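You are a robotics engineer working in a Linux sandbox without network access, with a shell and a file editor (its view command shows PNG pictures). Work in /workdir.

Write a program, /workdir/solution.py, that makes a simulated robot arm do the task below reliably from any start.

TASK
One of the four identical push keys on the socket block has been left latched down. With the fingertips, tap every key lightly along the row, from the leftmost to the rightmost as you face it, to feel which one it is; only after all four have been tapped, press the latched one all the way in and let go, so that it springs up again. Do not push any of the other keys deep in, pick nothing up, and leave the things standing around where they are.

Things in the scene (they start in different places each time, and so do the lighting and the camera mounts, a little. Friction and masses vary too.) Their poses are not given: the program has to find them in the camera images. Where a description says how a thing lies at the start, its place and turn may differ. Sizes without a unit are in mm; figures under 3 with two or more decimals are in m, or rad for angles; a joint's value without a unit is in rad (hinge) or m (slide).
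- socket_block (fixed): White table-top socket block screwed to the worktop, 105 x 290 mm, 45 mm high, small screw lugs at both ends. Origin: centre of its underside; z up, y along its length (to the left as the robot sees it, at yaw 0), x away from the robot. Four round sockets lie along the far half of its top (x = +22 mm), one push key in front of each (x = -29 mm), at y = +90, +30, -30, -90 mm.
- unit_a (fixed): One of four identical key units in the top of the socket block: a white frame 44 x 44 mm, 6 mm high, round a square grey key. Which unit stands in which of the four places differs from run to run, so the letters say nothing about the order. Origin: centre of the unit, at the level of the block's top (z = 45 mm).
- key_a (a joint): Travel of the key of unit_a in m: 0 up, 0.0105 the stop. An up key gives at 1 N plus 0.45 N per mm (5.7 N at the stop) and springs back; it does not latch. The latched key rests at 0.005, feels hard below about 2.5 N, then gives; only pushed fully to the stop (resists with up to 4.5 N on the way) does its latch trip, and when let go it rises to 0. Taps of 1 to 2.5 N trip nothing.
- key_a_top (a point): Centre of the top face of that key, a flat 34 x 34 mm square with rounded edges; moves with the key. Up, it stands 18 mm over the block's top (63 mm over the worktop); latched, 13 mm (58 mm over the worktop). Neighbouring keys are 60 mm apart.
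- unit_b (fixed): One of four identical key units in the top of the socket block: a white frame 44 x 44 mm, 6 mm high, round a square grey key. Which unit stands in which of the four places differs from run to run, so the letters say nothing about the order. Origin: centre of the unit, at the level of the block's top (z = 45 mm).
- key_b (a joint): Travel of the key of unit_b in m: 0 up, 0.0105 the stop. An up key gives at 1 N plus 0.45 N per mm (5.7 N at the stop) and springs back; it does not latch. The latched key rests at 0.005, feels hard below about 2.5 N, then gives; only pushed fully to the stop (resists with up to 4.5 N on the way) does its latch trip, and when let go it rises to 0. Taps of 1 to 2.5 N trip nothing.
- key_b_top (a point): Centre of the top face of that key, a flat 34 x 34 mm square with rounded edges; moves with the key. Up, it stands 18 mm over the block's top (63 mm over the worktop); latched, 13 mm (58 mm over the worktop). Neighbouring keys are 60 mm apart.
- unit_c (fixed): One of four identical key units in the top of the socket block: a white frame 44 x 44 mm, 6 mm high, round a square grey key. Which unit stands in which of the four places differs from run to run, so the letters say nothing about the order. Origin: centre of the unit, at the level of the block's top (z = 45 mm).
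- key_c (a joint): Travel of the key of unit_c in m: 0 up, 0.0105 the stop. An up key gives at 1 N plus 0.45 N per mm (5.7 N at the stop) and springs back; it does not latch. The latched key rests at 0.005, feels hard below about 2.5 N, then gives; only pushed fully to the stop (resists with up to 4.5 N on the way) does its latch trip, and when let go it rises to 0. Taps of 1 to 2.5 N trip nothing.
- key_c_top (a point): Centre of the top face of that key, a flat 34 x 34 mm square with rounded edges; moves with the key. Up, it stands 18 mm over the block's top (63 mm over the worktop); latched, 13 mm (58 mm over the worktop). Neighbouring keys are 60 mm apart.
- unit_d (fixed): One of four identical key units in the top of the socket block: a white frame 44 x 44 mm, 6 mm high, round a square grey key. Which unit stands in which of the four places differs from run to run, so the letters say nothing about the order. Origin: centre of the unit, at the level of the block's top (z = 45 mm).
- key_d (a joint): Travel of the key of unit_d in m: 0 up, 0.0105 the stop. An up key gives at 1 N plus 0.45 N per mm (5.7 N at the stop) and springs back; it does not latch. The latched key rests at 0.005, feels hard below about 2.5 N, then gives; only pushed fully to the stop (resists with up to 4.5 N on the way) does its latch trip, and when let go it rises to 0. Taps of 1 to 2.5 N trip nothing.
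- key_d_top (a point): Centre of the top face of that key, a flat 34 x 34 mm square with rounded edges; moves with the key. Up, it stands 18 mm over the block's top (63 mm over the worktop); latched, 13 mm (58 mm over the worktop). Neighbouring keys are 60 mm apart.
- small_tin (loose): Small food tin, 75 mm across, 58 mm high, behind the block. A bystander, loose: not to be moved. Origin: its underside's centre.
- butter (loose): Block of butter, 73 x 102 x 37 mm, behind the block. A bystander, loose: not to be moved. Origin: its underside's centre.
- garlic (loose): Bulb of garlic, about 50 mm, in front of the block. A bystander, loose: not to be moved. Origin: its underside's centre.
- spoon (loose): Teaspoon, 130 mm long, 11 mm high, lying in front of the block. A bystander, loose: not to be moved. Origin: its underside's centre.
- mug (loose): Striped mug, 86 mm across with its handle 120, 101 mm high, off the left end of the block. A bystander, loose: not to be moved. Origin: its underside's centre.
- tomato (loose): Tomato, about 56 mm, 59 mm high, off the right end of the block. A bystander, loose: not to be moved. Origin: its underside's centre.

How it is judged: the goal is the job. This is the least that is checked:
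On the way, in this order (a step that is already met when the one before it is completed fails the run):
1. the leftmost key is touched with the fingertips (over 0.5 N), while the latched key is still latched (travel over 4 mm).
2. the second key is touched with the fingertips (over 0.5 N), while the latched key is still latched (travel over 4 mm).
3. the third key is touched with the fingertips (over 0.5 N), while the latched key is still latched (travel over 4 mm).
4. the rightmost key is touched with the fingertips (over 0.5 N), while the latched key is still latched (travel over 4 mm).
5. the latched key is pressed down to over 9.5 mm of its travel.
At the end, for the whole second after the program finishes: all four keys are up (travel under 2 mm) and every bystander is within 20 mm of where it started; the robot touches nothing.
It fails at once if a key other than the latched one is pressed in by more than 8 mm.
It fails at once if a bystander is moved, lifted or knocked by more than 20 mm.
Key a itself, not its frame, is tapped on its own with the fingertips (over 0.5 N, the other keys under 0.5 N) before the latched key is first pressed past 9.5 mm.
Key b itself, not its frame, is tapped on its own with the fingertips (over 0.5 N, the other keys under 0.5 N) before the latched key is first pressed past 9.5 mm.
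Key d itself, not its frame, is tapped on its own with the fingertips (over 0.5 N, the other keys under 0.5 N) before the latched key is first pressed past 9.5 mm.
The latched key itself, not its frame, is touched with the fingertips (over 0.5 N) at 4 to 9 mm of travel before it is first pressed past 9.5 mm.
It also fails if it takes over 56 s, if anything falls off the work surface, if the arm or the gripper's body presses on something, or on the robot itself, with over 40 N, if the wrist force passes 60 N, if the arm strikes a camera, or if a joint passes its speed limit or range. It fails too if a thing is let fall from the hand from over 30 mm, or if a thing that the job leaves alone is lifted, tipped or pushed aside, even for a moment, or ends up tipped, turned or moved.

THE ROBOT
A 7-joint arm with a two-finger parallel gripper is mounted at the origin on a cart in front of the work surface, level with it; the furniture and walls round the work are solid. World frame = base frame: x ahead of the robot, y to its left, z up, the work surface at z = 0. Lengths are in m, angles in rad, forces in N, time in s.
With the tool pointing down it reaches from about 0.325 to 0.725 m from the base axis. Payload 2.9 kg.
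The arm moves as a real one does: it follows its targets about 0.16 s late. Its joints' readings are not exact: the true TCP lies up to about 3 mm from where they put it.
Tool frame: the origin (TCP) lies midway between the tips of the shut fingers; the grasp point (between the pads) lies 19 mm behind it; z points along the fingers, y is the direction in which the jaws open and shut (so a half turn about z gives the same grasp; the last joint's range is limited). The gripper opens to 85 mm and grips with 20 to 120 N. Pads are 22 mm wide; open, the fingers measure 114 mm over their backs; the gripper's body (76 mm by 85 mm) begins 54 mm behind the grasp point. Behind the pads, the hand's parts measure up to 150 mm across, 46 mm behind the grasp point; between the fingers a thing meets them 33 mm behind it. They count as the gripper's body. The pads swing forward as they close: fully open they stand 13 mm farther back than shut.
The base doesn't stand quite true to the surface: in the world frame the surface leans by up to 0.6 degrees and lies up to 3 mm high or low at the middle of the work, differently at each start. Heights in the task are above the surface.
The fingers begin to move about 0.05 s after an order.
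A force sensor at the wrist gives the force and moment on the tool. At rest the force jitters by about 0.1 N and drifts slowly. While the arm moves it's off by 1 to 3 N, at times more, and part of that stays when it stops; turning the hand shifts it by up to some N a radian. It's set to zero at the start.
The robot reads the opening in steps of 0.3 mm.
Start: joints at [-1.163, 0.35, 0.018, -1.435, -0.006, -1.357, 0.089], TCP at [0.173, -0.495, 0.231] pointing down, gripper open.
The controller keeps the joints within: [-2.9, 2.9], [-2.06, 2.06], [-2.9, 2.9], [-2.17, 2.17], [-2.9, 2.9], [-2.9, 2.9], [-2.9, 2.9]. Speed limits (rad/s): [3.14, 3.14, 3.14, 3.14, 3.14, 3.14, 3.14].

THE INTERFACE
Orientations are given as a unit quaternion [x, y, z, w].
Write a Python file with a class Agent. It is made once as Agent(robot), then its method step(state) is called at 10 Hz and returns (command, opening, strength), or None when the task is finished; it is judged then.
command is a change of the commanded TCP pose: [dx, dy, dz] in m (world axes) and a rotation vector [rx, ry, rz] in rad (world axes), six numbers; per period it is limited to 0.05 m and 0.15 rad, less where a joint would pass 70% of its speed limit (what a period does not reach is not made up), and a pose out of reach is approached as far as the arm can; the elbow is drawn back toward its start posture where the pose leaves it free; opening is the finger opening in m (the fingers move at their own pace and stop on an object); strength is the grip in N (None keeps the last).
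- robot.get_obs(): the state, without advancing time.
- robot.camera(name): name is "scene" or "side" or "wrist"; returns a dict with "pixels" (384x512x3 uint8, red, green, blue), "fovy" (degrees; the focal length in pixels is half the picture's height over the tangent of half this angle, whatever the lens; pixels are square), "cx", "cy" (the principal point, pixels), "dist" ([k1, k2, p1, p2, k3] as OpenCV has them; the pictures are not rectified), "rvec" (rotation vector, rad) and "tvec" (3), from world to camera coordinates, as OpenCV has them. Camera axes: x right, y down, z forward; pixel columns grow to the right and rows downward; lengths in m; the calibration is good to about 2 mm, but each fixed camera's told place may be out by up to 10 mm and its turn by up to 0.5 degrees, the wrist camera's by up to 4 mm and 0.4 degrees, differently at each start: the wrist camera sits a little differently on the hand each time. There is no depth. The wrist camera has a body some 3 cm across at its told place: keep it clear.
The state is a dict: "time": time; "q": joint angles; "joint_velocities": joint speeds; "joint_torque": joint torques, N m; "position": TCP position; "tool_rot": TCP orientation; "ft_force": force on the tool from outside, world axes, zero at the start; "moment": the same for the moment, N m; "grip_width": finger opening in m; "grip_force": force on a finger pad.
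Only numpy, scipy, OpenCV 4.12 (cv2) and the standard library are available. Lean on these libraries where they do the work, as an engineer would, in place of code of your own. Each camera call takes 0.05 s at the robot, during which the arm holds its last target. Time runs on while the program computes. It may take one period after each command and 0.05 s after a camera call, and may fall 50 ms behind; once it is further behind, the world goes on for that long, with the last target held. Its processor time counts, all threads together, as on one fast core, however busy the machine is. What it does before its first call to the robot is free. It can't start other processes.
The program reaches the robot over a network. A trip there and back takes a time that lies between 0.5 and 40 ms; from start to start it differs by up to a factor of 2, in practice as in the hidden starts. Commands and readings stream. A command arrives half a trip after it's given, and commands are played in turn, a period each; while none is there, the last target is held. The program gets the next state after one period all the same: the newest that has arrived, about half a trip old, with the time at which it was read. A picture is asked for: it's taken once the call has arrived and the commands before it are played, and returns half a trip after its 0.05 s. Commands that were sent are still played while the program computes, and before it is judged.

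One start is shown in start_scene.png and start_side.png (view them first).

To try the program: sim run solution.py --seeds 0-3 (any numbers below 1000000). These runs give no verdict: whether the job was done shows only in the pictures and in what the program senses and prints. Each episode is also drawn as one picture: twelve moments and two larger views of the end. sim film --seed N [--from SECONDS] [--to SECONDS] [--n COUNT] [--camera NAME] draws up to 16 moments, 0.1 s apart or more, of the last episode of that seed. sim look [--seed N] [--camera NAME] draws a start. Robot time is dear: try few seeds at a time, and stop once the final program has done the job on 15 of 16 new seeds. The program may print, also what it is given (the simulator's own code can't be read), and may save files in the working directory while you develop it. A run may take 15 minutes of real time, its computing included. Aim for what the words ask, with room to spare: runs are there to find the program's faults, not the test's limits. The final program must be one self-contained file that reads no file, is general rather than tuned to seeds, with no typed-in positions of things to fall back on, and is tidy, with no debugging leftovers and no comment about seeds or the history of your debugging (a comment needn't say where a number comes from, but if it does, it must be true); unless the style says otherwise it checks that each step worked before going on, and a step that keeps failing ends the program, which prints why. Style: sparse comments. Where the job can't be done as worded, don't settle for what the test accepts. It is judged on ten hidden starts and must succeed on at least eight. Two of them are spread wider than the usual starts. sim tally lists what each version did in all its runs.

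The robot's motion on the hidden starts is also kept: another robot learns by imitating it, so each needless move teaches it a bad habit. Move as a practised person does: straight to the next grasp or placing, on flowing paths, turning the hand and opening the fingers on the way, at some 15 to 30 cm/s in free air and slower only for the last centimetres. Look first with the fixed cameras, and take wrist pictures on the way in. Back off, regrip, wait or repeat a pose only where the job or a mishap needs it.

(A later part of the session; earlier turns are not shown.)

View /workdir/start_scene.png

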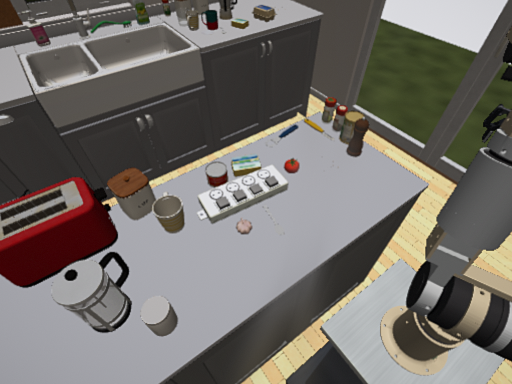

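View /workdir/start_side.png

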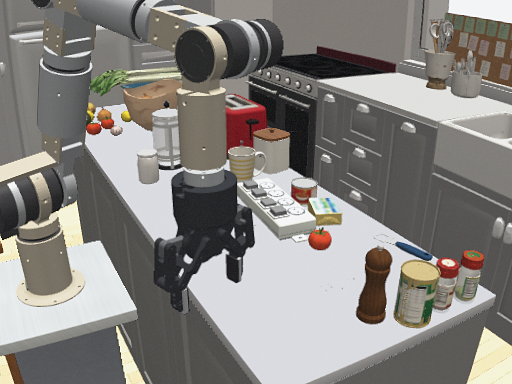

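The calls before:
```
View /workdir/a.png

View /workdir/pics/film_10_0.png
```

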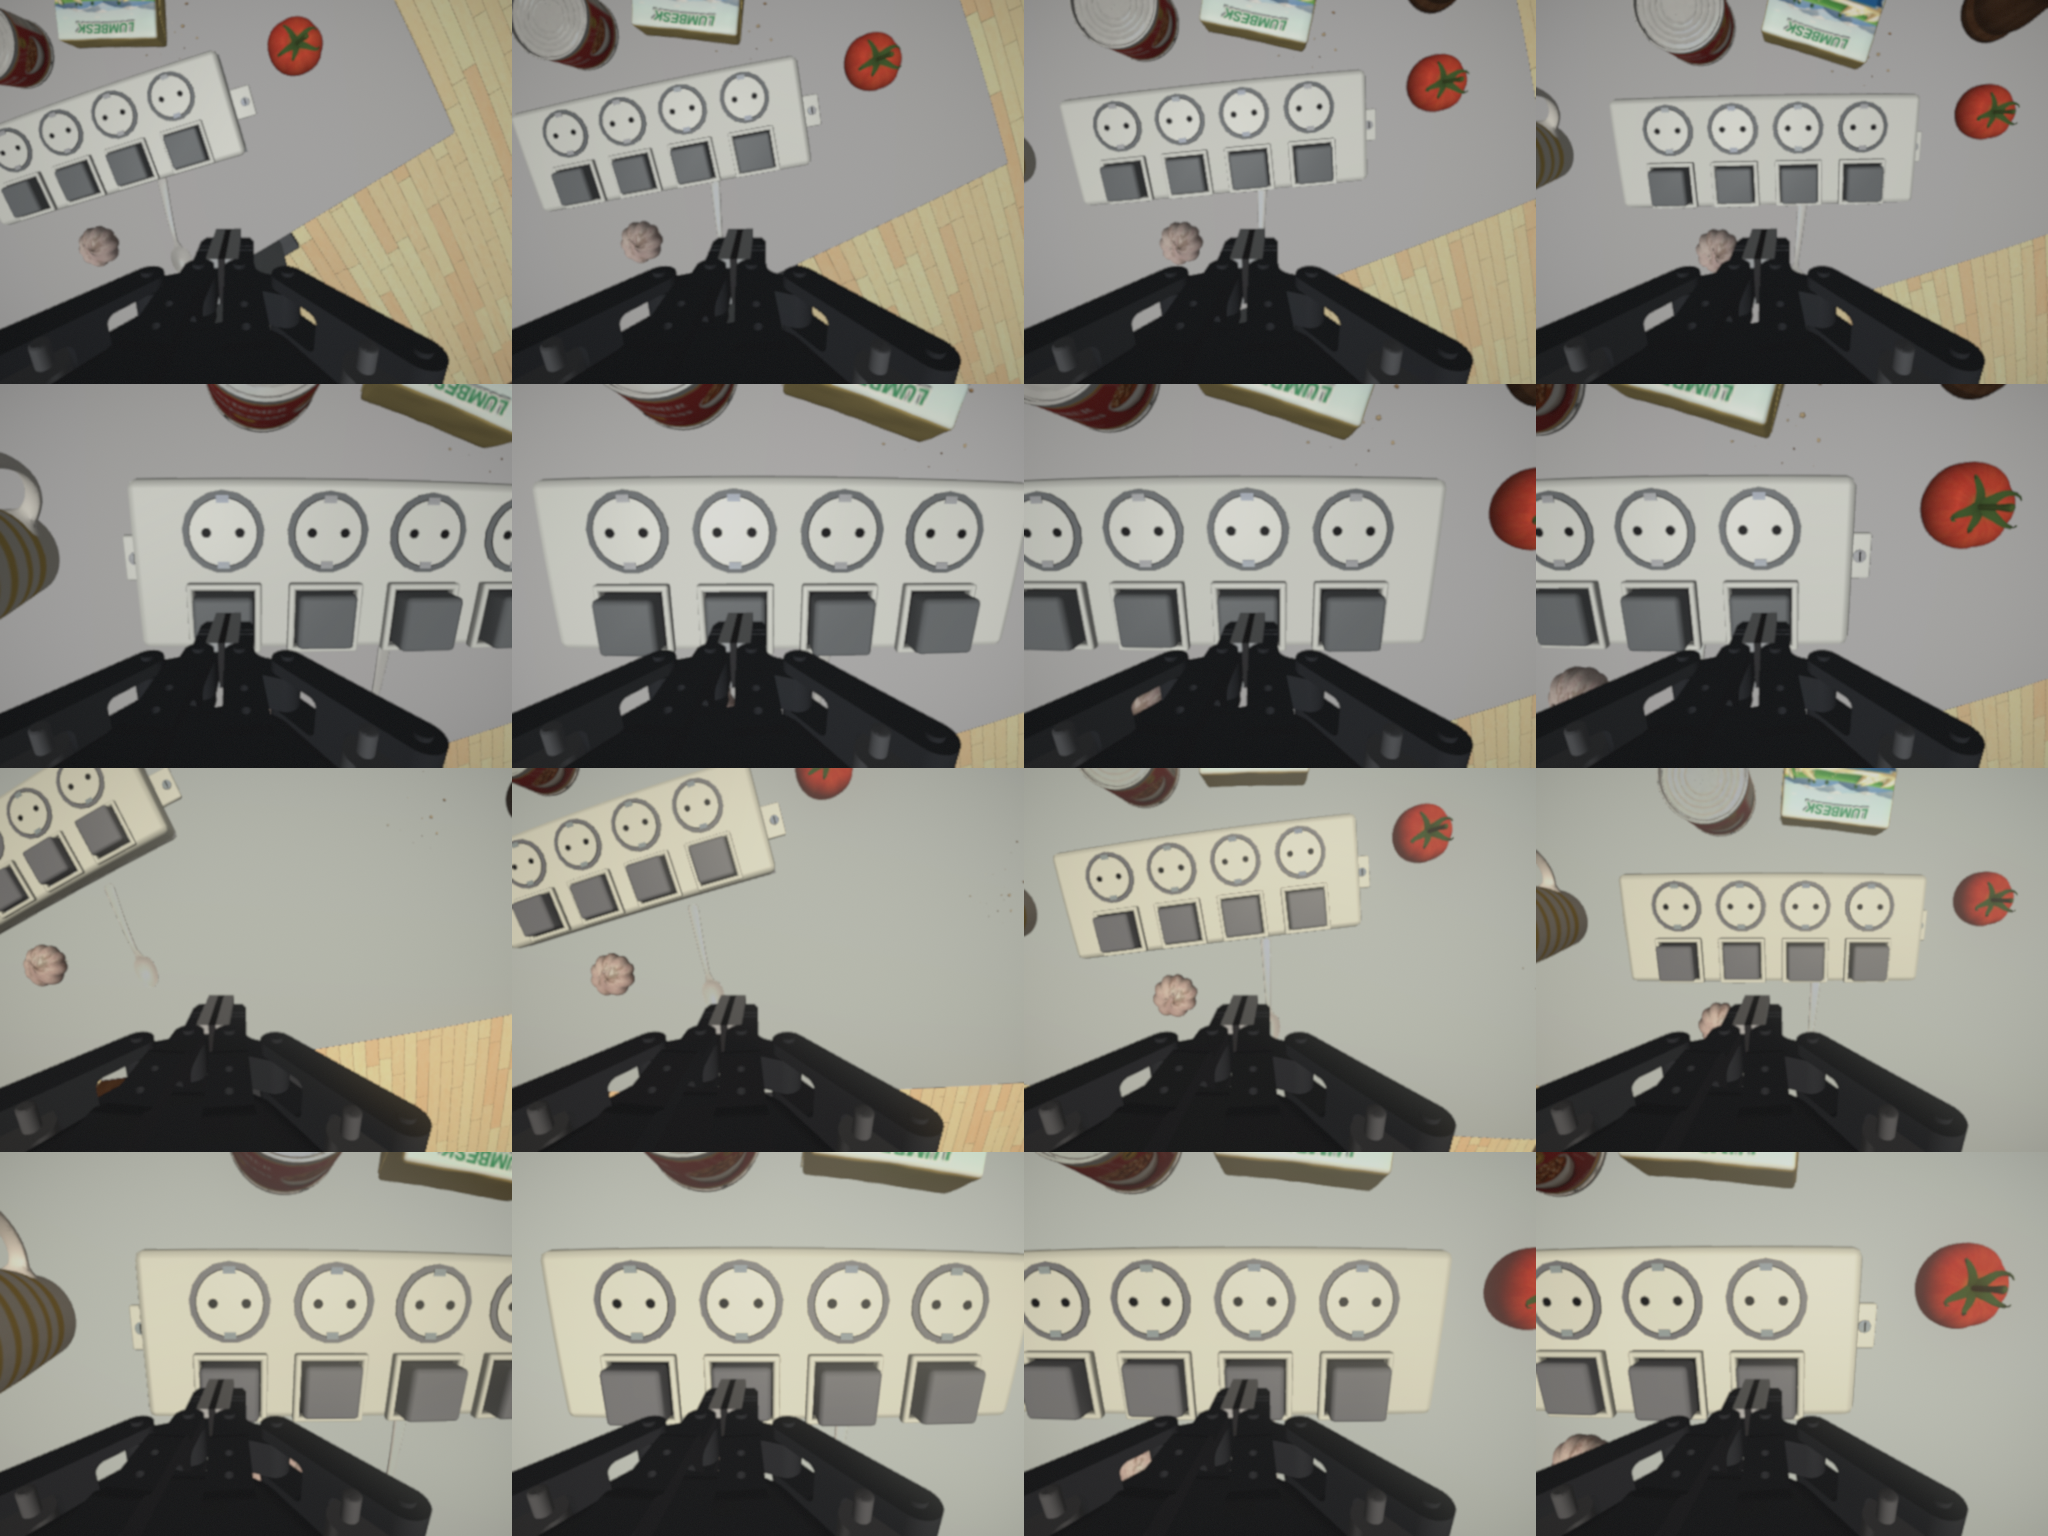

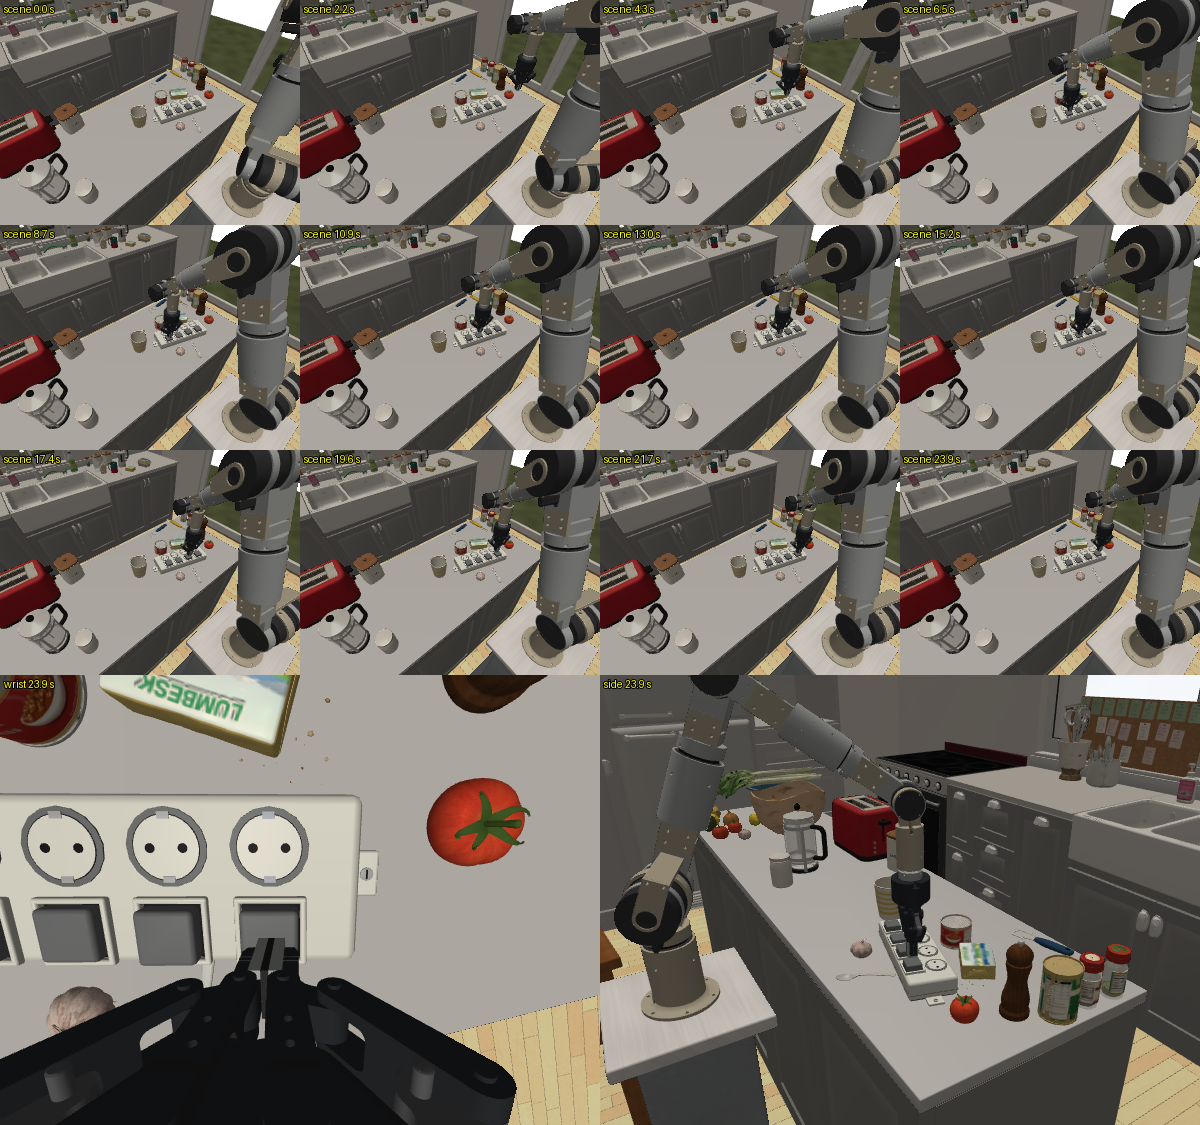

